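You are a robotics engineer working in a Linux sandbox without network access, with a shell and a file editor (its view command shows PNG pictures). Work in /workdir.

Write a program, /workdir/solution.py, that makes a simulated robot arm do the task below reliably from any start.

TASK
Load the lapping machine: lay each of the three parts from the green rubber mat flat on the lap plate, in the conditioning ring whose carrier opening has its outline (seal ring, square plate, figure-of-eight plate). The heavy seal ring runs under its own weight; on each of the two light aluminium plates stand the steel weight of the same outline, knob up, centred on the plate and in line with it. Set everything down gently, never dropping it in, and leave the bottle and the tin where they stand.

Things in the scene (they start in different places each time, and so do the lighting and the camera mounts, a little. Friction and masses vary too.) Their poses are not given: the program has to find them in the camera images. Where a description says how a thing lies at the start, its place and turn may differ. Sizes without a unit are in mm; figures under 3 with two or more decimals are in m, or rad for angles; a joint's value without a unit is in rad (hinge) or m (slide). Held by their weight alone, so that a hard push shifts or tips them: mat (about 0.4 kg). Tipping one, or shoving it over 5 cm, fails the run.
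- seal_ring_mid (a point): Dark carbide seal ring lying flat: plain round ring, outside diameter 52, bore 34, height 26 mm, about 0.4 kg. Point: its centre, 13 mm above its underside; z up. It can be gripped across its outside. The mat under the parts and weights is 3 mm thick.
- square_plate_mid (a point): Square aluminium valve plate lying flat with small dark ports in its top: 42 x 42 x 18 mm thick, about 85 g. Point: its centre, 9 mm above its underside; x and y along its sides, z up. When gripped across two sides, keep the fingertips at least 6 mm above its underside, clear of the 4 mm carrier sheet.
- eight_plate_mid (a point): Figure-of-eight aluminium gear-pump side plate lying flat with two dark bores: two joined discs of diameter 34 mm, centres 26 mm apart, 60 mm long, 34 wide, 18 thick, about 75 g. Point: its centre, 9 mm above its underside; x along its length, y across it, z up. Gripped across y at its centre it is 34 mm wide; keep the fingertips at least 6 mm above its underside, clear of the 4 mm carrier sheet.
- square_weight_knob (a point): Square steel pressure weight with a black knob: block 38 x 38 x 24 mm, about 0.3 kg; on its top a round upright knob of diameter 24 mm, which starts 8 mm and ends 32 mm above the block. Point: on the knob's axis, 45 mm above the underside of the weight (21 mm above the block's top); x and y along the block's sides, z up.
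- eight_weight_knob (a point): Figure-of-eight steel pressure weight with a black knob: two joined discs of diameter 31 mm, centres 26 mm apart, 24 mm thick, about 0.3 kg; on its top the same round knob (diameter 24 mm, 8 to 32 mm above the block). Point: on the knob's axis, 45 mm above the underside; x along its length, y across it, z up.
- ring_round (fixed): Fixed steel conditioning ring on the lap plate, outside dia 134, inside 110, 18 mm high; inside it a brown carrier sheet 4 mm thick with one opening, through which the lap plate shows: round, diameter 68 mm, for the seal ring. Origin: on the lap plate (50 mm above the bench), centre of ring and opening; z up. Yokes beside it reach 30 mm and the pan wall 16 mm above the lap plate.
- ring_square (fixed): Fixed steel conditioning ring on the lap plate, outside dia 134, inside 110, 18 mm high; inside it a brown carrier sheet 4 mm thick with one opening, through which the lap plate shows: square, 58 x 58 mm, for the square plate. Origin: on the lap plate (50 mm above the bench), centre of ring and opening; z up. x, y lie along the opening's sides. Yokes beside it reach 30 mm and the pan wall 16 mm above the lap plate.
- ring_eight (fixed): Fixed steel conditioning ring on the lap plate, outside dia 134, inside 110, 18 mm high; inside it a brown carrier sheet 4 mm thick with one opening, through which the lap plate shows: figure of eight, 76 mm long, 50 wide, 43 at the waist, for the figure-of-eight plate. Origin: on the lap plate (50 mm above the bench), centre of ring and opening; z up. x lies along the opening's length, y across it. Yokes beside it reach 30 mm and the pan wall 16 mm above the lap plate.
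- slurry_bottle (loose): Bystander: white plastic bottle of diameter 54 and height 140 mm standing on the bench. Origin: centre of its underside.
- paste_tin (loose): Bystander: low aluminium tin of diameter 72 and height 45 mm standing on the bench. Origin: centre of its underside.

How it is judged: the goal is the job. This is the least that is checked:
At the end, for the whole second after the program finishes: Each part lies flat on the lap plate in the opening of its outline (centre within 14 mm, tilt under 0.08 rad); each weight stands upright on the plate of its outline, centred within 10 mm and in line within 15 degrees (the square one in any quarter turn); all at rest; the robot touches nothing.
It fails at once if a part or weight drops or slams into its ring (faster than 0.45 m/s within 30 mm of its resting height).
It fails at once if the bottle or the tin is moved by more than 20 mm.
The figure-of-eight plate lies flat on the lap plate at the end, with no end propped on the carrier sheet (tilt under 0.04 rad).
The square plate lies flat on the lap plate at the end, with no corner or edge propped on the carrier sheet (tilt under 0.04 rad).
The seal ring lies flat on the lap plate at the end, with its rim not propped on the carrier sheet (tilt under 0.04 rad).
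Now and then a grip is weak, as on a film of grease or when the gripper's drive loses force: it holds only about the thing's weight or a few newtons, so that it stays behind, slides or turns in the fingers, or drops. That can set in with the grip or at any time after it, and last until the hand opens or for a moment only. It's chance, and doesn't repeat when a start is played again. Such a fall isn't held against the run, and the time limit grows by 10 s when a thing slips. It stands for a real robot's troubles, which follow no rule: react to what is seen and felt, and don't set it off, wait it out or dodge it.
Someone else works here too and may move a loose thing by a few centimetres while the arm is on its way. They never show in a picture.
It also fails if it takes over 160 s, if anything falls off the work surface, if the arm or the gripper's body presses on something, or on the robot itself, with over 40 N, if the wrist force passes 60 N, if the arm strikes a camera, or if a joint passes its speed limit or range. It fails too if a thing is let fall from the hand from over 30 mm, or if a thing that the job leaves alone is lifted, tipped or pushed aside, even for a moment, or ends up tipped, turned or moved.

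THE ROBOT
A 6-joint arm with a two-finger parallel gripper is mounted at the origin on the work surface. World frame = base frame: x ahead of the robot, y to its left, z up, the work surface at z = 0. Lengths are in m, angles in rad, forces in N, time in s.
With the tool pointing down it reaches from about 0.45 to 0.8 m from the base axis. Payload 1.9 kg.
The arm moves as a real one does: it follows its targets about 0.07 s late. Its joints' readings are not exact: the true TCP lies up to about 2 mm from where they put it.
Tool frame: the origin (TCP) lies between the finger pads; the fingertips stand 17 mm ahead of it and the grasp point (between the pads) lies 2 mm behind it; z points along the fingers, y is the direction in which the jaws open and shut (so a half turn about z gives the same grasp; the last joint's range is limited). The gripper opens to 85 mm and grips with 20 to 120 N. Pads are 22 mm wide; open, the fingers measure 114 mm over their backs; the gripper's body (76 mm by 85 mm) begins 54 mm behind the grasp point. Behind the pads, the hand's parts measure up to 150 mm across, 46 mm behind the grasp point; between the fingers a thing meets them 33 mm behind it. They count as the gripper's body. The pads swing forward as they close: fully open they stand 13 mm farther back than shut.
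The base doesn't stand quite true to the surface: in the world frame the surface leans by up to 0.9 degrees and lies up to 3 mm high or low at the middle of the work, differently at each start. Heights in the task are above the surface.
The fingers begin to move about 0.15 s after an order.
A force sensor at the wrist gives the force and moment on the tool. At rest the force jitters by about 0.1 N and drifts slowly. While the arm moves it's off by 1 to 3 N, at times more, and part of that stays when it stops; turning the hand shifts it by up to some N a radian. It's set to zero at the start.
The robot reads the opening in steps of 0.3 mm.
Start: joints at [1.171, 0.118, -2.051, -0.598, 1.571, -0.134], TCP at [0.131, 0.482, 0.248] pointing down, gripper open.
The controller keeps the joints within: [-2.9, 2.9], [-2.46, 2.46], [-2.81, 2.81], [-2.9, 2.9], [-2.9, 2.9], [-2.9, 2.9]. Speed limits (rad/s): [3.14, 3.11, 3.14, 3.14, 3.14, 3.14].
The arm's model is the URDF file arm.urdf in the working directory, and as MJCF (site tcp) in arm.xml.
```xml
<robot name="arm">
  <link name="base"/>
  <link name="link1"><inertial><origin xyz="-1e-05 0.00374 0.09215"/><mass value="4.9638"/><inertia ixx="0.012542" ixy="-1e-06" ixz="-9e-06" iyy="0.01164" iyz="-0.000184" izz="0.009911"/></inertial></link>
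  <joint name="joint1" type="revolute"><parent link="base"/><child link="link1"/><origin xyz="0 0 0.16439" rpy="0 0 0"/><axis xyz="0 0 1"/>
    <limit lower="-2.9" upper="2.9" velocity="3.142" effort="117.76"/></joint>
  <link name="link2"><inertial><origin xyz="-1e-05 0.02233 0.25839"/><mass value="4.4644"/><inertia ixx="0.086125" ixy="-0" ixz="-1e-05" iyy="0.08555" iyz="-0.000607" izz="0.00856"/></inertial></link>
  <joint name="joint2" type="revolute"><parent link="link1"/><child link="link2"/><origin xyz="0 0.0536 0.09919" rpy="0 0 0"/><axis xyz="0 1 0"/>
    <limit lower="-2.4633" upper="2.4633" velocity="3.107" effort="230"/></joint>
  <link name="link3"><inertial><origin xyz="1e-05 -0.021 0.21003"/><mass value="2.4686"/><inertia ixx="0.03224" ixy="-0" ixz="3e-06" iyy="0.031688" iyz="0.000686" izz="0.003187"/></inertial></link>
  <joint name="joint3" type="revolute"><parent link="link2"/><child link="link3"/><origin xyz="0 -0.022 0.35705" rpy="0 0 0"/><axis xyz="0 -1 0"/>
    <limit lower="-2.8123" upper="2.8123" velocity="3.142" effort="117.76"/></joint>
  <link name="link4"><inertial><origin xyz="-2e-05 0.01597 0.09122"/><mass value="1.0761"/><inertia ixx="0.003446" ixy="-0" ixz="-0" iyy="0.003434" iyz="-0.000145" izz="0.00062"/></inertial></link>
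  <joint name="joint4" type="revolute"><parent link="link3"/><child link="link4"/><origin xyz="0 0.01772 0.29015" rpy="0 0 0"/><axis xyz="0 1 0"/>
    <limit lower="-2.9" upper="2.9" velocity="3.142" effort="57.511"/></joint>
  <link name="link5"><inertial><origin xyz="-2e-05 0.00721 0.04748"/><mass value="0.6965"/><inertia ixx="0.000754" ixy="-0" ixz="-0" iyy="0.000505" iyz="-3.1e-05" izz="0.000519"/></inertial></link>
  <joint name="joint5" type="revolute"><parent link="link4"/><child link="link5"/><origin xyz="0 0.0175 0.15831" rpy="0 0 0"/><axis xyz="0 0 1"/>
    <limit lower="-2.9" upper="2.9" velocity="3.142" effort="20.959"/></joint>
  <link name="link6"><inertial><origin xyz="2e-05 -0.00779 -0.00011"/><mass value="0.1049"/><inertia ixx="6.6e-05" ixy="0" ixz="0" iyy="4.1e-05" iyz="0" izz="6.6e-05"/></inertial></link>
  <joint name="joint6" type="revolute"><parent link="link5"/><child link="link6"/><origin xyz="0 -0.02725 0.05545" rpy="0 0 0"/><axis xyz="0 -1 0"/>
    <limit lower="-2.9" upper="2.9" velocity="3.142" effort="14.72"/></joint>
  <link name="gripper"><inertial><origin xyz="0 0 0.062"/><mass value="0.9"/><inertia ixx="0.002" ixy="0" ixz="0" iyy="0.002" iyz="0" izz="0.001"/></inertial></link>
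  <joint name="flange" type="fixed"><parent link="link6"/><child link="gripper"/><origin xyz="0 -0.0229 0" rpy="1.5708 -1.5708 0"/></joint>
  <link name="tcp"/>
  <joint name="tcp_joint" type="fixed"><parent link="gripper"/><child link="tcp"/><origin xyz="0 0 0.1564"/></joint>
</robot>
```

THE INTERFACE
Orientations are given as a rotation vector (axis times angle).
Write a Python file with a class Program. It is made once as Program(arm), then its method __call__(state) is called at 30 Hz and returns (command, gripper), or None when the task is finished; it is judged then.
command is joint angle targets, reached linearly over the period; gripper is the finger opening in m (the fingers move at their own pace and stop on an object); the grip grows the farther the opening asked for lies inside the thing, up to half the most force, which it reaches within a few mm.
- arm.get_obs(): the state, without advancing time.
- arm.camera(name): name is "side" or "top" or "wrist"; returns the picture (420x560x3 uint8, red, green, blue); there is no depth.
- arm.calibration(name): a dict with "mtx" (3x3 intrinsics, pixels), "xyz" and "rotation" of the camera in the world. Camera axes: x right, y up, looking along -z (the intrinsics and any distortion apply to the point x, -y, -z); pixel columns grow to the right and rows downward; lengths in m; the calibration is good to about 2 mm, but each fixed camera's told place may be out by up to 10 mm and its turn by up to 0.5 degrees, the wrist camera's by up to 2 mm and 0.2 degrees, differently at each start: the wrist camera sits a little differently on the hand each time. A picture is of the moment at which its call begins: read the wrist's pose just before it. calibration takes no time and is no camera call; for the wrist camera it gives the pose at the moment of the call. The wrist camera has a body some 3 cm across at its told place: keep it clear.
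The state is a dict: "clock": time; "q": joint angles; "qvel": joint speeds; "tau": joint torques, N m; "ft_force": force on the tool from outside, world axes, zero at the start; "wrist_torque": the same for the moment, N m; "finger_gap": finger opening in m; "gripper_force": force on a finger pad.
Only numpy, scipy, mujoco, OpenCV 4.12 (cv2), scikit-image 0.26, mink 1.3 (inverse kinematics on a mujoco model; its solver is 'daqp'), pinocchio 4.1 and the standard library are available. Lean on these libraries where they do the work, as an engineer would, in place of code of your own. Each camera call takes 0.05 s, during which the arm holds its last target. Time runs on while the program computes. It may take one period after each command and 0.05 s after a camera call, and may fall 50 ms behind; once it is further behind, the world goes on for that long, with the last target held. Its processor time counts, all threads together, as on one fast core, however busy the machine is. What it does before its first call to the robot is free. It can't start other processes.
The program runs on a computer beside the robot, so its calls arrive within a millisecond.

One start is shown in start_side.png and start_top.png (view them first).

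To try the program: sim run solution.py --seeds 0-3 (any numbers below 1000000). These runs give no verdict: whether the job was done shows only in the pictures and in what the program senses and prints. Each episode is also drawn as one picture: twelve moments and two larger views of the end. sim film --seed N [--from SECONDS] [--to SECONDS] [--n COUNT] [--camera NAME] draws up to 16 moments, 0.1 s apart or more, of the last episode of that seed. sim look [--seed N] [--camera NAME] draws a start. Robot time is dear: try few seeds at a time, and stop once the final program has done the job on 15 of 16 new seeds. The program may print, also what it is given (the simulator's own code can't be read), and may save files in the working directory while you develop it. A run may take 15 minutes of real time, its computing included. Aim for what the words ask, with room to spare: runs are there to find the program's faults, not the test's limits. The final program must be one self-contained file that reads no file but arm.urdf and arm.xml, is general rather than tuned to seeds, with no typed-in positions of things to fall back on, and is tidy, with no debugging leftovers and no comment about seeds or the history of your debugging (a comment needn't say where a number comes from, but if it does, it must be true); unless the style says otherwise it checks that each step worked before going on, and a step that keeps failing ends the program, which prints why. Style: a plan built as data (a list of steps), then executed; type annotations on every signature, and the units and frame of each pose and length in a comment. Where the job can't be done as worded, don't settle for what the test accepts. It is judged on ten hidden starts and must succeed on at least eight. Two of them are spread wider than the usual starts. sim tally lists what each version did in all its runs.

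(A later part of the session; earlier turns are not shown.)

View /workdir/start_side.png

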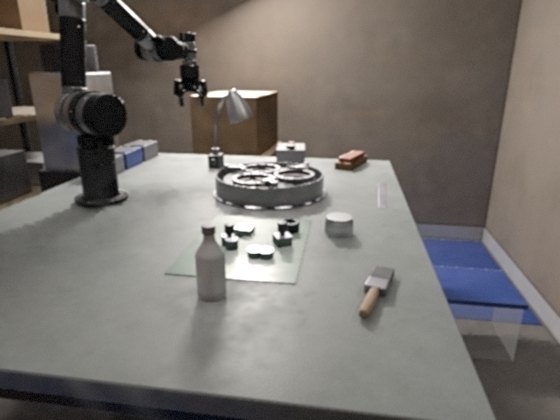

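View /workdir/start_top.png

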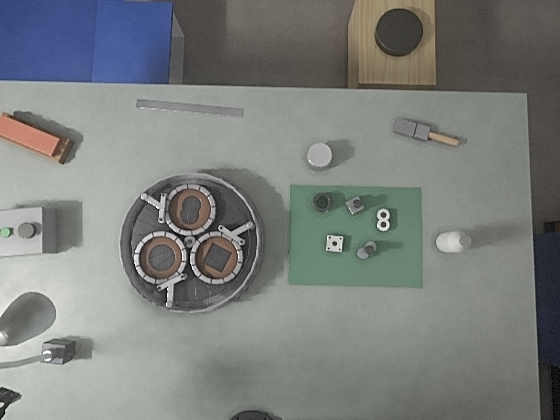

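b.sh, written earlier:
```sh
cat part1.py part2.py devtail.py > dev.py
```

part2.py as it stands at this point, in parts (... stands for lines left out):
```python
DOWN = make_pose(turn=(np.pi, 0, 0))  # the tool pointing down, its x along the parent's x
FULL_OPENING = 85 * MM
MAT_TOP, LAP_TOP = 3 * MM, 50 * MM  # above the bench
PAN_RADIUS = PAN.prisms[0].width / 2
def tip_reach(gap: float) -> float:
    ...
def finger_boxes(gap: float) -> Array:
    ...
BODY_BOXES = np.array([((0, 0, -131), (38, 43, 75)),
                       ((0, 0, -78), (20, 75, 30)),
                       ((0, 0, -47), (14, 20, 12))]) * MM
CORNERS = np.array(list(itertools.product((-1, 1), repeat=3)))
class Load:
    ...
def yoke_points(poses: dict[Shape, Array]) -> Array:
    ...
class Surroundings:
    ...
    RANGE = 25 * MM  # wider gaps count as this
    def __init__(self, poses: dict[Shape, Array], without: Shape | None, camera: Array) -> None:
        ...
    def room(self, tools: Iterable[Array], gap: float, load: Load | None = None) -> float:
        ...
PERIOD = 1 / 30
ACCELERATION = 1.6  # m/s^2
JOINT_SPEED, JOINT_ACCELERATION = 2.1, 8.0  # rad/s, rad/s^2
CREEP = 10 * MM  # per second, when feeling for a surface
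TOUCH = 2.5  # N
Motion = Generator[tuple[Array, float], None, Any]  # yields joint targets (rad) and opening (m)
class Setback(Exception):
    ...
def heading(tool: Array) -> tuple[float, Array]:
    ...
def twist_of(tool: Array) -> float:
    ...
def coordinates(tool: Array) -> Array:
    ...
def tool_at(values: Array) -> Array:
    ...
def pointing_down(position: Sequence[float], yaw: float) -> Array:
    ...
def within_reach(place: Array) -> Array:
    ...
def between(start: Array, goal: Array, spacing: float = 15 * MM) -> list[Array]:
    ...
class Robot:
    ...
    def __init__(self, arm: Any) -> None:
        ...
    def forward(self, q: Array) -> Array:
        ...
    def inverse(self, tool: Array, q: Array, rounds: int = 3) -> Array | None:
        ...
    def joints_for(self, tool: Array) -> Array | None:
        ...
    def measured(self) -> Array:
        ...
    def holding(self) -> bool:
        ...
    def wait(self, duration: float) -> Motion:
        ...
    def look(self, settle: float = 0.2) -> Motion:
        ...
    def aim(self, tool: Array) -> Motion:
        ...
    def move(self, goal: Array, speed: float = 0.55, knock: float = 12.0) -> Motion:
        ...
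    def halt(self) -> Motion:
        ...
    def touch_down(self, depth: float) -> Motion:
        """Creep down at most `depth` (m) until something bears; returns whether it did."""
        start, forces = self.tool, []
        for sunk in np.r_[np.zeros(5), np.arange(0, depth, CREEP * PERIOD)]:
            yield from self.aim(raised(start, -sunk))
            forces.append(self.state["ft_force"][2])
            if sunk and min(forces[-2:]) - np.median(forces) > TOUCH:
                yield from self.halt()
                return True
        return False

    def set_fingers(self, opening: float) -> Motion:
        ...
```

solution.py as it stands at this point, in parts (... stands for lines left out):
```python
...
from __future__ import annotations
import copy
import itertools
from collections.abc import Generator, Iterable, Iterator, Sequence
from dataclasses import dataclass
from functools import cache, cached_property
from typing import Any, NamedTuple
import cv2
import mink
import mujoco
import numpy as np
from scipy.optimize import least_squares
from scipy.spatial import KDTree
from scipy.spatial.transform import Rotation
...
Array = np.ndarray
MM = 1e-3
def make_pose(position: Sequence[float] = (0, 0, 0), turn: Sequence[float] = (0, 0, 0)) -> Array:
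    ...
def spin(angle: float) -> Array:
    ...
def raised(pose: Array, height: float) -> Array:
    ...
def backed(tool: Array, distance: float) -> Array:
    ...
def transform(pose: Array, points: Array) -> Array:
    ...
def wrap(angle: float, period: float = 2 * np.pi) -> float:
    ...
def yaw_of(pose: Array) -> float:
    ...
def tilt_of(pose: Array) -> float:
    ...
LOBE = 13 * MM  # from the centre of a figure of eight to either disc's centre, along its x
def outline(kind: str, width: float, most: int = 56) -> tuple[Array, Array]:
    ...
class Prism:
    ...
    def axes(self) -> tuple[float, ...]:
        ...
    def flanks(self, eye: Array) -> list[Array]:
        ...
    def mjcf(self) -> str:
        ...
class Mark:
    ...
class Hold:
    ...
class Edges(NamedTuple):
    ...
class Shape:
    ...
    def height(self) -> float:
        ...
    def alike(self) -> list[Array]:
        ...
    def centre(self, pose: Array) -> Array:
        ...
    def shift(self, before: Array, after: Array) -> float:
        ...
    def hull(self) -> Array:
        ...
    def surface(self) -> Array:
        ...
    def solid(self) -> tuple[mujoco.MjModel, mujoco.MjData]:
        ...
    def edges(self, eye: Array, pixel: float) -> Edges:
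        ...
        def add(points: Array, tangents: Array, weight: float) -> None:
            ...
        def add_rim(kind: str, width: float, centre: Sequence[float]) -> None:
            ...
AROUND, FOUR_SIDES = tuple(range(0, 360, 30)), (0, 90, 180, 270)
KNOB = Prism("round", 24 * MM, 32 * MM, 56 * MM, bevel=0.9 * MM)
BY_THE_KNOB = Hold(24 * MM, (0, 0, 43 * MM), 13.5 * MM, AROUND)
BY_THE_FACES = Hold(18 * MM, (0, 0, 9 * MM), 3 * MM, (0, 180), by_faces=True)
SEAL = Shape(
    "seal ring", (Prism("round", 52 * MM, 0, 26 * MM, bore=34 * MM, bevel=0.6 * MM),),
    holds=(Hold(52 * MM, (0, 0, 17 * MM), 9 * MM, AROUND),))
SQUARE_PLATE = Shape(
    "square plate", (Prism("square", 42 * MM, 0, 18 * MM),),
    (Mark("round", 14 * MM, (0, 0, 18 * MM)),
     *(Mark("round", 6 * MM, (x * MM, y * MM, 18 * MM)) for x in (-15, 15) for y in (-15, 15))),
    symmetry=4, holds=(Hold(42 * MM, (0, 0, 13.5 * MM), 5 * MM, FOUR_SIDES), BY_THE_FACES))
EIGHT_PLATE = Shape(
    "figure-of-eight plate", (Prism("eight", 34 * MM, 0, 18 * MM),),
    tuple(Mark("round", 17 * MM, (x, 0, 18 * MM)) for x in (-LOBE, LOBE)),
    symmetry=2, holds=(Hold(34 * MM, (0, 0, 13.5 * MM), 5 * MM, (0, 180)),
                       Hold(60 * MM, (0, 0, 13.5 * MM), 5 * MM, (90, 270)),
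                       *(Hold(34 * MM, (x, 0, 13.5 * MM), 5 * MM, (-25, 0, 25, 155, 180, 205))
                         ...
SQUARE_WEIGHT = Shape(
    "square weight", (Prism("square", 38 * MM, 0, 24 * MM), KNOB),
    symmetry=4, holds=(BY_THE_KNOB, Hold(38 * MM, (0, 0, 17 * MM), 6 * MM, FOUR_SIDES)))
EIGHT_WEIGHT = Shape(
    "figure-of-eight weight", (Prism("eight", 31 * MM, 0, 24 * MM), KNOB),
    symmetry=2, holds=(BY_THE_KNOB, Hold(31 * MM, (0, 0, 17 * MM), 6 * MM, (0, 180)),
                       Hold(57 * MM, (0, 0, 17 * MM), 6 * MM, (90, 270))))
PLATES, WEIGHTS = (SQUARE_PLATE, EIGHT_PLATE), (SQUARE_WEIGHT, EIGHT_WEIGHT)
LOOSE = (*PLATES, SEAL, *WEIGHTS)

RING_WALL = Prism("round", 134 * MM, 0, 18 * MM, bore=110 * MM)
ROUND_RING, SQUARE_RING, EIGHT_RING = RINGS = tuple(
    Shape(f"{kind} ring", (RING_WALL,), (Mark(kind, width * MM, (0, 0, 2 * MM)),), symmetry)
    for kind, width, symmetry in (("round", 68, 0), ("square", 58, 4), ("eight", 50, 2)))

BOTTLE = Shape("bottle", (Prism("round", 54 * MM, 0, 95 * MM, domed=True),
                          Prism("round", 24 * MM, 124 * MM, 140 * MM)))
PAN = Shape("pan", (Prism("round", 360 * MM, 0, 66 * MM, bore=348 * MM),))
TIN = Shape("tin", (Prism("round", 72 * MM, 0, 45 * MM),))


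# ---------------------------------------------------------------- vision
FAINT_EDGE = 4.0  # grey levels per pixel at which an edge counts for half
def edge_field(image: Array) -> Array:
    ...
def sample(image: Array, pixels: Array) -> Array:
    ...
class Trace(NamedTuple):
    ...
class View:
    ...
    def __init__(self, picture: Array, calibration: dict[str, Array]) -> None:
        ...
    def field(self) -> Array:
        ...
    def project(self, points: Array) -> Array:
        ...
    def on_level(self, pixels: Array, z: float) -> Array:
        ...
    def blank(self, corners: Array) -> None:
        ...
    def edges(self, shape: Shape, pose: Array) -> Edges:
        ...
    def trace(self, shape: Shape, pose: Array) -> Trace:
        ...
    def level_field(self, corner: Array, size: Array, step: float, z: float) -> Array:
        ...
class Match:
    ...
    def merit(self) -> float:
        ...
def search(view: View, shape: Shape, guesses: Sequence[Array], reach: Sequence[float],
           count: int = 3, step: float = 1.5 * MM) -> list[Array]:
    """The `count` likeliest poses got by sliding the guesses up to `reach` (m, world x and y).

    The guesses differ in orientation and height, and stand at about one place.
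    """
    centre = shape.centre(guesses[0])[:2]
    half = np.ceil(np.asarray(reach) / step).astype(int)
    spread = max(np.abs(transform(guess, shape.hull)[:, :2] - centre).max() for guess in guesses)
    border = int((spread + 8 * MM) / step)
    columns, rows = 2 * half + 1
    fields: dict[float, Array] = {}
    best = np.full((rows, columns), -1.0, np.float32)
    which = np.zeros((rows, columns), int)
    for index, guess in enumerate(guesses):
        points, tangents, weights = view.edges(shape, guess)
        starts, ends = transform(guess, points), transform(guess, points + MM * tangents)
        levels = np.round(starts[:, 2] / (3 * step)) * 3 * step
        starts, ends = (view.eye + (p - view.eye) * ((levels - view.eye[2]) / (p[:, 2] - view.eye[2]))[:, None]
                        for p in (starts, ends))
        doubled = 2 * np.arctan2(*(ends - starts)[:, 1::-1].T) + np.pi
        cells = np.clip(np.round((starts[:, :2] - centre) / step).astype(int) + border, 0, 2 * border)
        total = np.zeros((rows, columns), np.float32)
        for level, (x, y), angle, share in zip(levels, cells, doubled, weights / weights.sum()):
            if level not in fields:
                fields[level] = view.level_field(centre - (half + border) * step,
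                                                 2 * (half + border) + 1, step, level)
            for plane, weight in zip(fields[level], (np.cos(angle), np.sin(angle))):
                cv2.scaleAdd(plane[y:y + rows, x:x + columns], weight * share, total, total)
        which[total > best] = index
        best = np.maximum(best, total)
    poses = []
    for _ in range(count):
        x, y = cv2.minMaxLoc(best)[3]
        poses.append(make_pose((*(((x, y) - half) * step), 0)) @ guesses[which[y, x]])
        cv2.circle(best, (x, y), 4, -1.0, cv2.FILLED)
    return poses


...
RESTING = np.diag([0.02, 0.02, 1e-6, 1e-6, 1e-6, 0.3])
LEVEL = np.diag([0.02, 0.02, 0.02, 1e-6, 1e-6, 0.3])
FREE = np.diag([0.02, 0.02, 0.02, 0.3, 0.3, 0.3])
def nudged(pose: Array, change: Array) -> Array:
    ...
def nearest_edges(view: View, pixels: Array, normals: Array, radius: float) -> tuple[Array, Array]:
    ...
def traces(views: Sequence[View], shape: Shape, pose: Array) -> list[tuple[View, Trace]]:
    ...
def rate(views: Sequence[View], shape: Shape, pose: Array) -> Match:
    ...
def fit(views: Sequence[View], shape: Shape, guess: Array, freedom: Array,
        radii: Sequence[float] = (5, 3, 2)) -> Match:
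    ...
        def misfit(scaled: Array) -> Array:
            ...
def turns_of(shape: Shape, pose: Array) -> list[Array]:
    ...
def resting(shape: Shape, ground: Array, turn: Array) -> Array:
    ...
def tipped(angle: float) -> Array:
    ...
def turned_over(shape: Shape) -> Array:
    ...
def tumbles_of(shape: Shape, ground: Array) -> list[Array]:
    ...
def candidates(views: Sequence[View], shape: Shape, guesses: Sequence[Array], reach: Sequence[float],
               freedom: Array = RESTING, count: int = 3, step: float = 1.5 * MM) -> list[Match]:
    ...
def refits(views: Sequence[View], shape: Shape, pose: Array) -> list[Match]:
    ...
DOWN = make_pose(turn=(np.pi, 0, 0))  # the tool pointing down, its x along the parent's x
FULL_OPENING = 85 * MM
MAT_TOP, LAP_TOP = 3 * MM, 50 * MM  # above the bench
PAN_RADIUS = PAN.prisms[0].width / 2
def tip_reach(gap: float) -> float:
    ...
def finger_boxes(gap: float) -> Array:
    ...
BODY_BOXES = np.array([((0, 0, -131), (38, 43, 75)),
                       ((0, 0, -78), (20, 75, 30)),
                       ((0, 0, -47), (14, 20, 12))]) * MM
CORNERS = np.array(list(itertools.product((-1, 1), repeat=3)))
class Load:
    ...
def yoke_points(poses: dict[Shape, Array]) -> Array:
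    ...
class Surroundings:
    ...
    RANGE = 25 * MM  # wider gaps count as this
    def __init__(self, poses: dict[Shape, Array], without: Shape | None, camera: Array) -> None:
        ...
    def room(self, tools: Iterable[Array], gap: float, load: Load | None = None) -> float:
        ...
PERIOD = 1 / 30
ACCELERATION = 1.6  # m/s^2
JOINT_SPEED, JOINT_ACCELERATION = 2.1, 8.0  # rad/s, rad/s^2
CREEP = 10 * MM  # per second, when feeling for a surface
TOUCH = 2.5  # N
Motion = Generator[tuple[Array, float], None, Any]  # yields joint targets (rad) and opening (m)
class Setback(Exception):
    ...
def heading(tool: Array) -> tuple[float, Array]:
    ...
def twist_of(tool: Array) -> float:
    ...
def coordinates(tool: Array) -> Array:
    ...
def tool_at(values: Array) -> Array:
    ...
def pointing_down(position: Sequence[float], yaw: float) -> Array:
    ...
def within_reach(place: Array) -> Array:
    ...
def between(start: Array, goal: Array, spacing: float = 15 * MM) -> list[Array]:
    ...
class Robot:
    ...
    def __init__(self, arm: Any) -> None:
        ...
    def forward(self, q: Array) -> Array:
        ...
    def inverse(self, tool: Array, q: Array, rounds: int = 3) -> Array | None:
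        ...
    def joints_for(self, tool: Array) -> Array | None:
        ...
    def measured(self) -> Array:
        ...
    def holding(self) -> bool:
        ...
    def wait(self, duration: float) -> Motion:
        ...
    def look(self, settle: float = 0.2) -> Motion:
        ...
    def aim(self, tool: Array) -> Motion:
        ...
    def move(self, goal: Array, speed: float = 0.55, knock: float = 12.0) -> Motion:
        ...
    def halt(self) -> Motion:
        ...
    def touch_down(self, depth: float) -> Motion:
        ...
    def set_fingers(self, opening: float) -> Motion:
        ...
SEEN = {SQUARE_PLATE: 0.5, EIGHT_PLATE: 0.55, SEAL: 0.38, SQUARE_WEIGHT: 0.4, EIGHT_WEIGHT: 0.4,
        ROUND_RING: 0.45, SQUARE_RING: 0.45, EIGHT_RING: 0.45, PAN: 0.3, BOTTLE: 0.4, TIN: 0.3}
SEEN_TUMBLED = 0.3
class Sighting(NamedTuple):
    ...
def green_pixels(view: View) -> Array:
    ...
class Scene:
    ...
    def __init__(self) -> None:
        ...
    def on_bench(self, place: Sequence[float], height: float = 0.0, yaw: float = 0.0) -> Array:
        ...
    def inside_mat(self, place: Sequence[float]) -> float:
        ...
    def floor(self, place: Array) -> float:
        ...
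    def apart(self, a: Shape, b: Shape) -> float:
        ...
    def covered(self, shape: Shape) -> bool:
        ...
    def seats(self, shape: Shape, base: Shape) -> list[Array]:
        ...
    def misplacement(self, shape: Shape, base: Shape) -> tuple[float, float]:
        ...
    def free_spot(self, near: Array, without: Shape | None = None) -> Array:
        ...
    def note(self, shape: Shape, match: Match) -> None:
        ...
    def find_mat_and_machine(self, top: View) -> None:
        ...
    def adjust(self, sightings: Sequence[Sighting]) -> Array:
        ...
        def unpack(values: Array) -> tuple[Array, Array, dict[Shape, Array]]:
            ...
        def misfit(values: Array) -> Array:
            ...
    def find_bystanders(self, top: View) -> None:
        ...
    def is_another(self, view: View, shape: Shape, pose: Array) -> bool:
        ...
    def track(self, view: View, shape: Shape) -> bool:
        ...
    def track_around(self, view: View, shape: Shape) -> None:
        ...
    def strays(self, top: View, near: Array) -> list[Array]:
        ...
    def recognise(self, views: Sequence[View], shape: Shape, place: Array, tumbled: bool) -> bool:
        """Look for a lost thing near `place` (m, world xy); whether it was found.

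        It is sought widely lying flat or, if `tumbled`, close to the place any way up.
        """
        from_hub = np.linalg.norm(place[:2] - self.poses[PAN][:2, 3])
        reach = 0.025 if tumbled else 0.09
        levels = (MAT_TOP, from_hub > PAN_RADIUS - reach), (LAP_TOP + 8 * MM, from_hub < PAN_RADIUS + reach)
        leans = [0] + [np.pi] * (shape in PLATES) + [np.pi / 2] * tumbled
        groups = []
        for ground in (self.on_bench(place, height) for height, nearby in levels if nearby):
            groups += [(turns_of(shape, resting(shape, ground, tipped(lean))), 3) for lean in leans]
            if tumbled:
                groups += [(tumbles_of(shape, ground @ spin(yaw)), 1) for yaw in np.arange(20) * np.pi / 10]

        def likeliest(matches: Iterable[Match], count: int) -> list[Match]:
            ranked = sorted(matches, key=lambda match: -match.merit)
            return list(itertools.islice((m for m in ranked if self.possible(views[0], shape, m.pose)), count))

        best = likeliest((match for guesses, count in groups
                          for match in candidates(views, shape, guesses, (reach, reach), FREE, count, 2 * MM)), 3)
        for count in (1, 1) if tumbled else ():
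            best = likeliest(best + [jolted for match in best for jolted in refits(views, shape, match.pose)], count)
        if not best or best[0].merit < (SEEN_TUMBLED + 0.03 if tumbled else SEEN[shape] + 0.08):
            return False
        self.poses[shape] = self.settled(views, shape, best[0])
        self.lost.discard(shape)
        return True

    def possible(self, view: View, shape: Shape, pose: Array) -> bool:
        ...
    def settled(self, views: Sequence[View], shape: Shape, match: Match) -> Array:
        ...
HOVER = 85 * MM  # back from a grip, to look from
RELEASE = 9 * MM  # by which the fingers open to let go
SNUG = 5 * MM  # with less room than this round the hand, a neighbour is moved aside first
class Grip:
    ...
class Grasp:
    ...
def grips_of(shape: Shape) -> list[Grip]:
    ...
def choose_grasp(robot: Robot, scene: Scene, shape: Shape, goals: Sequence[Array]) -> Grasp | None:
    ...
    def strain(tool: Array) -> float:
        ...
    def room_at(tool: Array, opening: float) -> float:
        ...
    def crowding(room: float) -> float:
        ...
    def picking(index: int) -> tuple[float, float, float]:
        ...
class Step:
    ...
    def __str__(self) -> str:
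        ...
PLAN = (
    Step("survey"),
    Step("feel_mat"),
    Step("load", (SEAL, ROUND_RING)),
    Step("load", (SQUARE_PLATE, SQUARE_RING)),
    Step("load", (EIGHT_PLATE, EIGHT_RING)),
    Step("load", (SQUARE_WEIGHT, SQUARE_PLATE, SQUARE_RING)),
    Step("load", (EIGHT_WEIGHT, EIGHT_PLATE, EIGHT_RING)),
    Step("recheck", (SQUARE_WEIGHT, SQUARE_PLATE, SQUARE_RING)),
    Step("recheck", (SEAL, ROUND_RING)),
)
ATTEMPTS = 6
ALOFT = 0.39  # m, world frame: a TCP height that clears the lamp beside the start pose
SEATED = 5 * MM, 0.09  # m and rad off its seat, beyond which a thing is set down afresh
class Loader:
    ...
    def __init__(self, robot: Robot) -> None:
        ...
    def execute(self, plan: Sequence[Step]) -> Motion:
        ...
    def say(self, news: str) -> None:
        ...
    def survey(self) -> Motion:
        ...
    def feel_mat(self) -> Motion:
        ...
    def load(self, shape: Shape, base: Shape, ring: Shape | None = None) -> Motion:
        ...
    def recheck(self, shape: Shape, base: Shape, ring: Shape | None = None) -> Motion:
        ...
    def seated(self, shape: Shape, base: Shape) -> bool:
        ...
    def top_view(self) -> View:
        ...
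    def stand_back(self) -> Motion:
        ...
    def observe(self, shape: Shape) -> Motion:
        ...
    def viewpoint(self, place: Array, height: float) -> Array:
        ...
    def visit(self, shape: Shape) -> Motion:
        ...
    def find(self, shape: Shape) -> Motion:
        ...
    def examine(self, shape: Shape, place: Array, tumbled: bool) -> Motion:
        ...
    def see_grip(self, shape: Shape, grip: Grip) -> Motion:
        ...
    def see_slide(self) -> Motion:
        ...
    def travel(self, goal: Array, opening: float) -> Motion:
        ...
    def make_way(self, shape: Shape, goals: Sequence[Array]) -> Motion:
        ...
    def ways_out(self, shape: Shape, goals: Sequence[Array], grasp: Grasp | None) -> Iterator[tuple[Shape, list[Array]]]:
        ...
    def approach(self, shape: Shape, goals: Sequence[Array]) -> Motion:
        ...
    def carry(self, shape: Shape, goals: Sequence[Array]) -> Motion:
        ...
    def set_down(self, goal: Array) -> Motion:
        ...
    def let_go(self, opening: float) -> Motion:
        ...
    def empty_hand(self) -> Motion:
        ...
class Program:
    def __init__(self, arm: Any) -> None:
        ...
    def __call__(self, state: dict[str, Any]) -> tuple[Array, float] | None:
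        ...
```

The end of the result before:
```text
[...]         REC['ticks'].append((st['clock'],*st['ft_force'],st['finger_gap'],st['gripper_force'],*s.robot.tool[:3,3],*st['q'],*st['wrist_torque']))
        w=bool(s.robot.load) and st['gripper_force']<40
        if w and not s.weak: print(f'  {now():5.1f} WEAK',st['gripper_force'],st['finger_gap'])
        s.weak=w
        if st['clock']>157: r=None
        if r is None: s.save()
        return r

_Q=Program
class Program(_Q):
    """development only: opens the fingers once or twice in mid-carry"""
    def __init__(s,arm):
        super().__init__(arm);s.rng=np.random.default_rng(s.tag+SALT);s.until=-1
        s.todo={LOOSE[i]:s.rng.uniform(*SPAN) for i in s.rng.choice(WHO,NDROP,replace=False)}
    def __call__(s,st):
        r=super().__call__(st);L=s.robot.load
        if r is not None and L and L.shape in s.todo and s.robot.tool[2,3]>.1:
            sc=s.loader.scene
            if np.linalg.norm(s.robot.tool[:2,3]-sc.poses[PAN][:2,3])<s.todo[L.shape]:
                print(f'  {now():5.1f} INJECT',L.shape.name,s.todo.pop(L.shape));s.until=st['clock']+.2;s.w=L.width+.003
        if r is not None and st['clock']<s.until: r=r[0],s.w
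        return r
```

```bash
cd /workdir; cat ed.py; grep -n "Rotation" part*.py devtail.py off.py ev2.py; awk 'length>120{print FILENAME": "FNR": "$0}' part*.py; python3 -m pyflakes solution.py 2>&1 | head
```

```text
def rep(s,a,b,n=1):
    assert s.count(a)>=1,a
    return s.replace(a,b)
def cut(s,a,b,new):
    i=s.index(a);j=s.index(b,i) if b else len(s)
    return s[:i]+new+s[j:]
part1.py:22:from scipy.spatial.transform import Rotation
part3.py: 562:         starts = itertools.product(np.arange(0, 0.4 * shape.height, 5 * MM), (-0.35, 0, 0.35) if shape in WEIGHTS else (0,))
part3.py: 613:     def ways_out(self, shape: Shape, goals: Sequence[Array], grasp: Grasp | None) -> Iterator[tuple[Shape, list[Array]]]:
part3.py: 621:                 if better and (grasp is None or better.grip.cost < grasp.grip.cost or better.room > grasp.room + 2 * MM):
solution.py:22:1: 'scipy.spatial.transform.Rotation' imported but unused
```

```bash
cd /workdir; cat > e.py <<'EOF'
from ed import *
s=open('part1.py').read()
s=rep(s,"from scipy.spatial.transform import Rotation\n","")
s=rep(s,"""        levels = np.round(starts[:, 2]""","""        # Each edge point slides along its line of sight onto the nearest of a few level grids.
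        levels = np.round(starts[:, 2]""")
s=rep(s,"""BOTTLE = Shape(""","""# The bottle's shoulder and cap and the pan's diameter, like the plates' marks, are read from pictures.
BOTTLE = Shape(""")
open('part1.py','w').write(s)
s=open('part3.py').read()
s=rep(s,"""        starts = itertools.product(np.arange(0, 0.4 * shape.height, 5 * MM), (-0.35, 0, 0.35) if shape in WEIGHTS else (0,))
""","""        turns = (-0.35, 0, 0.35) if shape in WEIGHTS else (0,)
        starts = itertools.product(np.arange(0, 0.4 * shape.height, 5 * MM), turns)
""")
s=rep(s,"""    def ways_out(self, shape: Shape, goals: Sequence[Array], grasp: Grasp | None) -> Iterator[tuple[Shape, list[Array]]]:
""","""    def ways_out(self, shape: Shape, goals: Sequence[Array],
                 grasp: Grasp | None) -> Iterator[tuple[Shape, list[Array]]]:
""")
s=rep(s,"""                if better and (grasp is None or better.grip.cost < grasp.grip.cost or better.room > grasp.room + 2 * MM):
""","""                if better and (grasp is None or better.grip.cost < grasp.grip.cost
                               or better.room > grasp.room + 2 * MM):
""")
s=rep(s,"""        for count in (1, 1) if tumbled else ():
            best = likeliest(best + [jolted for match in best for jolted in refits(views, shape, match.pose)], count)
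""","""        for _ in range(2 if tumbled else 0):
            best = likeliest(best + [jolted for match in best for jolted in refits(views, shape, match.pose)], 1)
""")
open('part3.py','w').write(s)
EOF
python3 e.py; sh b.sh; python3 -m pyflakes solution.py; sim run dev.py --seeds 30-32 > o30.txt;  grep -v -E "track.*True|note|printed|drawn|held.*False|grasp.*room 25.0 cost 0.0" o30.txt|uniq
```

```text
seed 30: ran (79.53 s, 3.38 s of it while the program computed)
  peaks (forces smoothed over 0.04 s; joint_speed as a share of its limit): {'wrist_N': 9.73, 'joint_speed': 0.66}
    tag 456592
       16.7 touch True sunk 8.0 of 19 [-3.4  2.5  9.3]
       21.7 grip v11 seal ring s=0.54 [-1.9  0.4  2.7] -0.0
       24.0 WEAK 35.38759039831348 0.049848
       25.1 held v13 seal ring True 0.0 s=0.14
     25.1 s: the seal ring has shifted in the fingers
       27.8 touch True sunk 21.3 of 31 [-0.7 -0.3  2.7]
     29.1 s: the seal ring is 0.4 mm and 0.0 degrees off its seat
       33.7 grip v18 square plate s=0.76 [-1.3  0.5  2.1] -0.0
       36.0 WEAK 29.248681962490082 0.041272
       36.4 held v20 square plate True -0.0 s=0.04
     36.4 s: the square plate has shifted in the fingers
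       39.1 touch True sunk 20.1 of 31 [-0.5  0.1  5. ]
     40.3 s: the square plate is 1.5 mm and 0.1 degrees off its seat
       45.4 grip v25 figure-of-eight plate s=0.81 [-0.6  0.4  1.2] 0.3
       50.0 touch True sunk 8.5 of 13 [-1.7 -0.1  9.6]
     51.3 s: the figure-of-eight plate is 1.8 mm and 0.0 degrees off its seat
       57.6 grip v33 square weight s=0.71 [-0.8  0.4  2.3] -0.1
       62.3 touch True sunk 8.2 of 13 [-0.8  0.2  4.4]
     63.6 s: the square weight is 2.3 mm and 1.2 degrees off its seat
       69.8 grip v41 figure-of-eight weight s=0.64 [-0.9  0.4  1.5] -0.6
       74.4 touch True sunk 8.3 of 13 [-1.1  0.4  4.4]
     75.7 s: the figure-of-eight weight is 1.5 mm and 0.2 degrees off its seat
     78.1 s: the machine is loaded
    bench [10.9 -4.4 -6.8] mount [ 0.4  0.1 -0.5] top [7.7 2.6 0. ]
seed 31: ran (92.33 s, 4.0 s of it while the program computed)
  peaks (forces smoothed over 0.04 s; joint_speed as a share of its limit): {'wrist_N': 10.52, 'joint_speed': 0.66}
    tag 453776
       17.0 touch True sunk 8.7 of 19 [-4.1  1.9 10.6]
       21.6 grip v11 seal ring s=0.59 [-1.6 -0.6  2.4] 0.0
       25.7 touch True sunk 6.7 of 13 [-1.6 -0.1  4.4]
     27.0 s: the seal ring is 1.3 mm and 0.0 degrees off its seat
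       32.1 grip v18 square plate s=0.86 [-1.6 -0.7  2. ] 0.6
       37.3 touch True sunk 9.1 of 13 [-1.1 -0.6  5.9]
     38.6 s: the square plate is 1.6 mm and 0.7 degrees off its seat
       43.5 grip v25 figure-of-eight plate s=0.87 [-0.6 -0.8  0.2] 0.1
       43.6 WEAK 29.368585646152496 0.033232
       48.5 touch False sunk 12.2 of 13 [-0.2 -0.5  1.2]
     48.5 s: the figure-of-eight plate was not felt to land
     49.7 s: the figure-of-eight plate is 1.3 mm and 0.3 degrees off its seat
       56.9 grip v33 square weight s=0.61 [-0.2 -0.7  0.8] -0.2
       62.5 touch True sunk 9.4 of 13 [-1.4 -1.   4.8]
     63.8 s: the square weight is 2.1 mm and 0.1 degrees off its seat
       69.7 grip v41 figure-of-eight weight s=0.45 [-1.2 -0.6  2.6] 1.2
       69.8 WEAK 24.933021068572998 0.023048
       70.1 held v42 figure-of-eight weight True 1.8 s=0.04
       72.2 touch False sunk 16.5 of 17 [0.1 0.1 1.9]
     73.3 s: load figure-of-eight weight -> figure-of-eight plate -> eight ring, attempt 1: the figure-of-eight weight did not come up as it was gripped
       76.1 recognise [43, 44, 45] figure-of-eight weight False [ 609.9 -175.3] True 0.71 [ 610.  -174.9    4.7]
     76.1 s: found the figure-of-eight weight, tilted by 1 degrees
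       82.4 grip v50 figure-of-eight weight s=0.45 [-1.4 -0.6  2.7] 1.6
       87.1 touch True sunk 8.1 of 13 [-1.4 -0.3  4.1]
     88.3 s: the figure-of-eight weight is 1.4 mm and 1.2 degrees off its seat
     90.8 s: the machine is loaded
    bench [14.7  8.9 -5.6] mount [-1.  -2.6 -0.2] top [-9.2 -1.4 -0. ]
seed 32: ran (77.37 s, 2.62 s of it while the program computed)
  peaks (forces smoothed over 0.04 s; joint_speed as a share of its limit): {'wrist_N': 11.79, 'joint_speed': 0.67}
    tag 476117
       16.1 touch True sunk 9.1 of 19 [-5.2  4.6 11.9]
       16.7 grasp seal ring open 70 room 20.5 cost 0.0 w 52
       20.7 grip v11 seal ring s=0.56 [-1.  -0.1  1.7] -0.0
       25.7 touch True sunk 8.0 of 13 [-2.1 -0.2  5. ]
     27.0 s: the seal ring is 1.0 mm and 0.0 degrees off its seat
       32.4 grip v18 square plate s=0.78 [-0.7  0.1  0.5] 0.0
       32.6 WEAK 39.99939143657684 0.041004
       37.5 touch True sunk 9.3 of 13 [-1.1  0.1  4.8]
     38.8 s: the square plate is 1.3 mm and 0.4 degrees off its seat
       43.8 grip v25 figure-of-eight plate s=0.80 [ 0.3 -0.  -1.4] 0.3
       48.9 touch True sunk 9.0 of 13 [-1.3 -0.2  6.7]
     50.2 s: the figure-of-eight plate is 1.3 mm and 0.4 degrees off its seat
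       56.1 grip v33 square weight s=0.46 [-1.8  0.2  2.9] -2.4
       60.5 touch True sunk 7.5 of 13 [-2.  -0.1  5.8]
     61.8 s: the square weight is 1.1 mm and 0.5 degrees off its seat
       67.8 grip v41 figure-of-eight weight s=0.43 [-0.6  0.2  1.4] -1.4
       72.5 touch True sunk 7.9 of 13 [-1.4 -0.   4.2]
     73.7 s: the figure-of-eight weight is 1.4 mm and 0.1 degrees off its seat
     75.9 s: the machine is loaded
    bench [ 7.1  2.6 -1. ] mount [-0.3 -0.   0.1] top [  1.2 -16.7  -0. ]
3 run
```

```bash
cd /workdir; cat > p.py <<'EOF'
import pickle,numpy as np
np.set_printoptions(precision=2,suppress=True,linewidth=200)
for tag,ts in ((453776,(48.5,37.3,72.2)),(456592,(27.8,39.1,50.0)),(476117,(37.5,48.9))):
    T=np.array(pickle.load(open(f'd/run_{tag}.pk','rb'))['ticks'])
    for t in ts:
        m=(T[:,0]>t-1.5)&(T[:,0]<t+.1)
        print(tag,t,'grip',T[m,5].mean().round());print(T[m,3])
EOF
python3 p.py; grep -h "touch" o2*.txt o30.txt | grep "of 13" | awk '{print $5}' | sort -n | tr '\n' ' '
```

```text
453776 48.5 grip 15.0
[-0.74 -0.67 -0.63 -0.67 -0.64 -0.66 -0.73 -0.31 -0.35 -0.42 -0.41 -0.4  -0.43 -0.54 -0.38 -0.4  -0.6  -0.6  -0.56 -0.44 -0.66 -0.71 -0.9  -0.81 -0.54 -0.63 -0.57 -0.56 -0.35 -0.46 -0.54 -0.42  1.11
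  0.99  1.13  1.37  1.48  1.24  1.17  1.2   1.28  1.15  0.92  1.18  2.73  6.23  7.86  7.77]
453776 37.3 grip 64.0
[-0.72 -1.31 -1.31 -1.56 -1.13 -1.12 -1.1  -1.19 -0.58 -0.76 -0.79 -0.74 -0.86 -0.85 -0.71 -0.97 -0.75 -0.61 -0.72 -0.86 -0.88 -0.77 -0.67 -0.79 -0.96 -0.75 -0.73 -0.76 -1.01 -1.06 -0.99 -0.77 -1.
 -0.86 -0.8  -0.73 -0.77 -0.89 -0.88 -0.77 -0.77 -0.75  1.78  5.09  5.88  4.17  4.44  4.47]
453776 72.2 grip 19.0
[2.23 1.95 2.22 2.33 2.31 2.51 2.54 2.45 2.28 2.28 2.2  2.12 1.99 2.02 1.96 1.85 1.75 2.   1.99 1.91 1.88 2.02 2.21 1.99 2.01 2.29 2.23 1.98 1.81 1.95 1.82 1.83 1.86 1.88 1.94 1.95 1.92 1.76 1.84
 1.8  1.86 1.79 1.78 1.72 1.86 1.97 1.96 1.58]
456592 27.8 grip 70.0
[-3.71 -3.68 -3.77 -3.65 -3.72 -3.58 -3.71 -3.66 -3.57 -3.61 -3.76 -3.98 -3.76 -3.42 -3.44 -3.51 -3.69 -3.48 -3.65 -3.62 -3.78 -3.85 -3.78 -3.77 -3.92 -3.78 -3.82 -3.78 -3.87 -3.77 -3.85 -3.58 -3.71
 -3.61 -3.65 -3.49 -3.64 -3.58 -3.67 -3.74 -3.78 -3.93 -0.08  0.85  2.72  1.18  1.27  1.19]
456592 39.1 grip 62.0
[-0.79 -0.97 -1.03 -0.8  -0.93 -0.87 -0.91 -0.92 -0.85 -0.98 -1.12 -1.05 -0.89 -0.77 -0.82 -0.87 -0.62 -1.01 -1.04 -1.17 -1.28 -1.12 -0.97 -0.92 -0.83 -0.86 -1.1  -0.86 -0.71 -0.72 -0.75 -0.65 -0.7
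 -0.75 -1.24 -1.11 -0.92 -0.91 -0.98 -1.02  0.59  2.36  3.56  4.99  4.56  4.72  4.66  4.75]
456592 50.0 grip 62.0
[-0.14 -0.57 -0.97 -1.36 -1.41 -1.13 -0.88 -0.85 -0.95 -1.29 -1.16 -0.84 -0.96 -1.12 -1.09 -0.95 -0.99 -0.96 -1.2  -0.45 -0.42 -0.61 -0.9  -1.05 -0.89 -0.86 -0.74 -0.55 -0.82 -0.9  -0.82 -0.86 -0.86
 -0.95 -0.86 -0.79 -0.54 -0.89 -0.9  -1.06 -1.1  -0.72 -0.76  0.42  6.05  6.69  9.62  5.23]
476117 37.5 grip 40.0
[-1.48 -1.59 -1.29 -1.22 -1.81 -1.54 -1.32 -1.33 -1.39 -0.97 -0.5  -0.64 -0.74 -0.83 -0.63 -0.71 -0.66 -0.76 -0.38 -0.29 -0.34 -0.43 -0.93 -0.74 -0.84 -0.75 -0.76 -1.04 -1.05 -1.07 -0.94 -0.96 -1.11
 -0.95 -0.88 -1.15 -0.94 -1.07 -1.04 -1.07 -0.9  -0.81 -0.73 -0.97  1.72  4.74  4.83  3.32]
476117 48.9 grip 63.0
[-0.87 -0.98 -1.32 -0.9  -0.87 -0.88 -0.56 -0.72 -0.92 -0.48 -0.51 -0.46 -0.54 -0.66 -0.55 -0.55 -0.91 -0.29 -0.32 -0.38 -0.21 -0.36 -0.2  -0.8  -0.81 -0.76 -0.59 -0.44 -0.58 -0.68 -0.51 -0.48 -0.36
 -0.7  -0.71 -0.61 -0.84 -0.71 -0.58 -0.62 -0.57 -0.43 -0.48  3.87  4.62  6.67  4.63  4.68]
6.7 7.5 7.9 8.0 8.1 8.2 8.3 8.5 9.0 9.1 9.3 9.4 12.2
```

```bash
cd /workdir; cat > e.py <<'EOF'
from ed import *
s=open('part2.py').read()
s=rep(s,'''        """Creep down at most `depth` (m) until something bears; returns whether it did."""
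''','''        """Creep down at most `depth` (m) until something bears; returns whether it did.

        Near the end a lighter touch counts too, since a plate that slides in the fingers gives no more.
        """
''')
s=rep(s,"""            if sunk and min(forces[-2:]) - np.median(forces) > TOUCH:
""","""            needed = TOUCH if depth - sunk > 6 * MM else TOUCH / 2
            if sunk and min(forces[-2:]) - np.median(forces) > needed:
""")
open('part2.py','w').write(s)
EOF
python3 e.py; sh b.sh; grep -H "MOVED" o*.txt | head -30; grep -H "has moved" o*.txt | head; sim tally
```

```text
o3.txt:       65.2 track v38 tin True s=0.50 vis=1.00 [ 6.6 -2.4] MOVED
o3.txt:      105.1 track v64 square weight True s=0.42 vis=1.00 [19.8 11.7] MOVED
o3.txt:      106.5 track v66 square weight True s=0.65 vis=1.00 [-16.9  -7.2] MOVED
o3.txt:      107.4 track v67 square weight True s=0.53 vis=1.00 [-4.2 10.2] MOVED
o3.txt:      108.3 track v68 square weight True s=0.42 vis=1.00 [20.9 -1.7] MOVED
o4.txt:       49.4 track v30 tin True s=0.51 vis=1.00 [ 5.6 -5.4] MOVED
o5.txt:       51.0 track v30 tin True s=0.51 vis=1.00 [ 4.4 -3.6] MOVED
o5.txt:       97.1 track v54 figure-of-eight plate True s=0.80 vis=0.70 [-5.6 -0.9] MOVED
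o6.txt:       63.6 track v38 tin True s=0.59 vis=1.00 [-5.3 -0.4] MOVED
o6.txt:       86.1 track v54 tin True s=0.56 vis=1.00 [5.4 0.3] MOVED
o6.txt:       29.9 track v16 bottle True s=0.80 vis=0.61 [-5.1  0.7] MOVED
o3.txt:    105.1 s: the square weight or a neighbour has moved
o3.txt:    106.5 s: the square weight or a neighbour has moved
o3.txt:    107.4 s: the square weight or a neighbour has moved
o3.txt:    108.3 s: the square weight or a neighbour has moved
version 1, p0.py: 1 runs, on seeds 1; peak wrist force 0 N, highest fall 0 mm, largest shift of a thing to be left alone 0 mm
version 2, p1.py: 4 runs, on seeds 0-3; peak wrist force 4 N, highest fall 0 mm, largest shift of a thing to be left alone 0 mm
version 3, dev.py: 1 runs, on seeds 0; peak wrist force 2 N, highest fall 0 mm, largest shift of a thing to be left alone 0 mm
version 4, dev.py: 1 runs, on seeds 0; peak wrist force 8 N, highest fall 0 mm, largest shift of a thing to be left alone 0 mm
version 5, dev.py: 8 runs, on seeds 1-8; peak wrist force 11 N, highest fall 0 mm, largest shift of a thing to be left alone 0 mm
version 6, dev.py: 1 runs, on seeds 4; peak wrist force 10 N, highest fall 0 mm, largest shift of a thing to be left alone 0 mm
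version 7, inj.py: 4 runs, on seeds 10-13; peak wrist force 14 N, highest fall 84 mm, largest shift of a thing to be left alone 1 mm
version 8, inj.py: 4 runs, on seeds 10-13; peak wrist force 29 N, highest fall 64 mm, largest shift of a thing to be left alone 1 mm
version 9, inj.py: 4 runs, on seeds 10-13; peak wrist force 11 N, highest fall 60 mm, largest shift of a thing to be left alone 1 mm
version 10, dev.py: 8 runs, on seeds 20-27; peak wrist force 12 N, highest fall 0 mm, largest shift of a thing to be left alone 1 mm
version 11, dev.py: 3 runs, on seeds 30-32; peak wrist force 12 N, highest fall 0 mm, largest shift of a thing to be left alone 0 mm
The program as it stands hasn't run.
```

```bash
cd /workdir; cat > nudge.py <<'EOF'

_ap=Loader.approach
DONE=set();RNG=np.random.default_rng(5)
def ap(s,sh,g):
    if sh not in DONE:
        DONE.add(sh);a=RNG.uniform(0,6.3);d=RNG.uniform(.02,.045)
        s.scene.poses[sh]=nudged(s.scene.poses[sh],np.array([d*np.cos(a),d*np.sin(a),0,0,0,RNG.uniform(-.5,.5)]))
        print(f'  {now():5.1f} NUDGE',sh.name,round(d*1e3))
    return (yield from _ap(s,sh,g))
Loader.approach=ap
EOF
cat dev.py nudge.py > ndg.py; (cat dev.py; echo "SALT=0;SPAN=(.13,.33);WHO=[0,1,2,3,4];NDROP=2"; cat inject.py) > inj.py
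sim run ndg.py --seeds 33-34 > o33.txt; sim run inj.py --seeds 10 > o10b.txt; cat o33.txt o10b.txt | grep -v -E "track.*True.*\] $|note|printed|drawn|held.*False|grasp.*room 25.0 cost 0.0| grip v" |uniq
```

```text
seed 33: ran (93.22 s, 3.84 s of it while the program computed)
  peaks (forces smoothed over 0.04 s; joint_speed as a share of its limit): {'wrist_N': 8.42, 'joint_speed': 0.66}
    tag 502982
       16.4 touch True sunk 8.4 of 19 [-2.5  3.2  6. ]
       17.1 NUDGE seal ring 40
       17.1 grasp seal ring open 70 room 3.8 cost 0.0 w 52
       18.8 track v9 seal ring True s=0.58 vis=1.00 [-13.3  36.1] MOVED
     18.8 s: load seal ring -> round ring, attempt 1: the seal ring or a neighbour has moved
       28.5 touch True sunk 8.0 of 13 [-1.7 -0.4  7.7]
     29.8 s: the seal ring is 1.6 mm and 0.0 degrees off its seat
       29.8 NUDGE square plate 21
       32.3 track v18 square plate True s=0.85 vis=1.00 [  5.5 -20.7] MOVED
     32.3 s: load square plate -> square ring, attempt 1: the square plate or a neighbour has moved
       41.3 touch True sunk 9.2 of 13 [-1.5 -0.3  8.7]
     42.5 s: the square plate is 2.1 mm and 0.2 degrees off its seat
       42.5 NUDGE figure-of-eight plate 21
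       45.1 track v27 figure-of-eight plate True s=0.91 vis=1.00 [ 16.6 -12.6] MOVED
     45.1 s: load figure-of-eight plate -> eight ring, attempt 1: the figure-of-eight plate or a neighbour has moved
       53.4 touch True sunk 8.5 of 13 [-1.1 -0.6  7.7]
     54.7 s: the figure-of-eight plate is 1.6 mm and 0.6 degrees off its seat
       56.1 NUDGE square weight 36
       58.4 track v37 square weight True s=0.66 vis=0.90 [-37.2  -1.5] MOVED
     58.4 s: load square weight -> square plate -> square ring, attempt 1: the square weight or a neighbour has moved
       70.5 touch True sunk 7.9 of 13 [-0.9 -0.6  4.7]
     71.7 s: the square weight is 1.2 mm and 0.4 degrees off its seat
       73.1 NUDGE figure-of-eight weight 44
       75.6 track v48 figure-of-eight weight True s=0.75 vis=1.00 [ 42.3 -18.8] MOVED
     75.6 s: load figure-of-eight weight -> figure-of-eight plate -> eight ring, attempt 1: the figure-of-eight weight or a neighbour has moved
       88.2 touch True sunk 8.6 of 13 [-0.4 -0.2  2.5]
     89.5 s: the figure-of-eight weight is 1.5 mm and 0.6 degrees off its seat
     91.7 s: the machine is loaded
    bench [-4.3 -1.2  3.1] mount [-2.2 -0.4 -0.3] top [ 3.7 -1.1 -0. ]
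seed 34: ran (74.09 s, 3.52 s of it while the program computed)
  peaks (forces smoothed over 0.04 s; joint_speed as a share of its limit): {'wrist_N': 1.85, 'joint_speed': 0.66}
    tag 469932
     10.2 s: survey, attempt 1: the square plate was not found (merit 0.14)
     22.8 s: survey, attempt 2: the square plate was not found (merit 0.15)
     35.2 s: survey, attempt 3: the square plate was not found (merit 0.14)
     47.7 s: survey, attempt 4: the square plate was not found (merit 0.12)
     60.2 s: survey, attempt 5: the square plate was not found (merit 0.14)
     72.6 s: survey, attempt 6: the square plate was not found (merit 0.12)
     72.6 s: stopped, because 'survey' failed 6 times
    bench [0. 0. 0.] mount [0. 0. 0.] top [0. 0. 0.]
2 run
seed 10: stopped at 95.78 s: the arm or the gripper's body pressed on something with over 40 N (arm wrist1 on machine_c11) (95.78 s, 7.15 s of it while the program computed)
  peaks (forces smoothed over 0.04 s; joint_speed as a share of its limit): {'wrist_N': 10.45, 'joint_speed': 0.67}
    tag 508116
       15.9 touch True sunk 8.0 of 19 [-4.5  1.   8.6]
       21.1 WEAK 23.81414668634534 0.051188000000000004
       21.4 held v12 seal ring True 0.0 s=0.11
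       22.8 touch False sunk 11.7 of 12 [ 0.7 -1.4  3. ]
     23.9 s: load seal ring -> round ring, attempt 1: the seal ring did not come up as it was gripped
       26.8 recognise [13, 14, 15] seal ring False [ 446.7 -297.6] True 0.61 [ 446.9 -296.6    5.1]
     26.8 s: found the seal ring, tilted by 1 degrees
       36.5 touch True sunk 8.5 of 13 [-1.5 -0.8  6.5]
     37.8 s: the seal ring is 1.0 mm and 0.0 degrees off its seat
       45.8 WEAK 21.867877542972565 0.04154
       46.4 held v28 square plate True 0.0 s=0.19
     46.4 s: the square plate has shifted in the fingers
       49.4 touch True sunk 23.8 of 31 [-0.7  0.1  6.7]
     50.7 s: the square plate is 1.4 mm and 0.1 degrees off its seat
       50.7 grasp figure-of-eight plate open 52 room 11.7 cost 0.0 w 34
       57.9 INJECT figure-of-eight plate 0.2550648116986719
       58.1 WEAK 16.719050109386444 0.033768
     58.5 s: load figure-of-eight plate -> eight ring, attempt 1: the figure-of-eight plate slipped out of the fingers
       62.1 recognise [35, 36, 37] figure-of-eight plate False [557.   61.5] False -0.0 [557.   61.5  54.1]
       71.5 recognise [39, 40, 41] figure-of-eight plate True [592.2 -66.5] True 0.57 [600.4 -55.6  18.7]
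     71.5 s: found the figure-of-eight plate, tilted by 87 degrees
       71.5 grasp figure-of-eight plate None
       71.5 grasp figure-of-eight plate open 26 room 4.3 cost 5.0 w 18
     71.5 s: moving the figure-of-eight plate to a free spot on the mat first
       71.5 grasp figure-of-eight plate open 26 room 4.3 cost 5.0 w 18
       82.1 touch True sunk 6.9 of 13 [-1.3  0.4  5.5]
       83.9 track v48 tin False s=0.21 vis=1.00 [0. 0.] 
       83.9 grasp figure-of-eight plate None
       83.9 grasp figure-of-eight plate open 78 room 25.0 cost 8.1 w 60
     83.9 s: moving the figure-of-eight plate to a free spot on the mat first
       83.9 grasp figure-of-eight plate open 78 room 25.0 cost 8.1 w 60
       86.4 track v49 figure-of-eight plate True s=0.54 vis=1.00 [-9.4 16. ] MOVED
     86.4 s: load figure-of-eight plate -> eight ring, attempt 2: the figure-of-eight plate or a neighbour has moved
       86.4 grasp figure-of-eight plate None
       86.4 grasp figure-of-eight plate open 78 room 14.0 cost 8.1 w 60
     86.4 s: moving the figure-of-eight plate to a free spot on the mat first
       86.4 grasp figure-of-eight plate open 78 room 14.0 cost 8.1 w 60
       89.6 track v51 tin False s=0.25 vis=0.50 [0. 0.] 
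1 run
```

```bash
cd /workdir; grep -A14 "seed 34" o33.txt; cat ev2.py; cat > v.py <<'EOF'
import pickle,numpy as np,cv2,sys
R=pickle.load(open(f'd/run_{sys.argv[1]}.pk','rb'))
ims=[cv2.imdecode(R['views'][int(i)][0],1)[...,::-1] for i in sys.argv[2:]]
while len(ims)%3: ims.append(ims[0]*0)
cv2.imwrite('m.png',np.vstack([np.hstack(ims[i:i+3]) for i in range(0,len(ims),3)]))
print(R['mat'].round(3)[:, :2].T)
EOF
python3 v.py 469932 0 1 2 4 5 6; ls -t pics | head -4
```

View /workdir/m.png

```text
seed 34: ran (74.09 s, 3.52 s of it while the program computed)
  peaks (forces smoothed over 0.04 s; joint_speed as a share of its limit): {'wrist_N': 1.85, 'joint_speed': 0.66}
  printed:
    tag 469932
      note pan 0.56
      note round ring 0.72
      note square ring 0.76
      note eight ring 0.76
      note square plate 0.14
     10.2 s: survey, attempt 1: the square plate was not found (merit 0.14)
      note pan 0.56
      note round ring 0.72
      note square ring 0.77
      note eight ring 0.75
      note square plate 0.15
--
seed 34 drawn, picture: /workdir/pics/film_41_34.png
2 run
exec(open('off.py').read())
out=[];C={}
for a in sys.argv[1:]:
    tag,i=a.split(':');i=int(i)
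    if tag not in C: C[tag]=load(tag)
    R,V=C[tag]
    it=[(SH[e[1]],e[3]) for e in R['ev'] if e[2]==i]
    im=draw(V[i],it,2)[200:780,270:850].copy()
    cv2.putText(im,f'{a} {V[i].t:.1f}',(5,20),0,.7,(0,255,255),2);out.append(im)
while len(out)%3: out.append(0*out[0])
cv2.imwrite('m.png',np.vstack([np.hstack(out[i:i+3]) for i in range(0,len(out),3)]))
[[ 0.634  0.631  0.574  0.541  0.507  0.502  0.502  0.504  0.523  0.635
   0.643  0.646  0.65 ]
 [-0.196 -0.196 -0.177 -0.164 -0.14  -0.134 -0.132 -0.112 -0.109 -0.124
  -0.129 -0.132 -0.171]]
film_42_10.png
film_41_34.png
film_41_33.png
film_39_32.png
```

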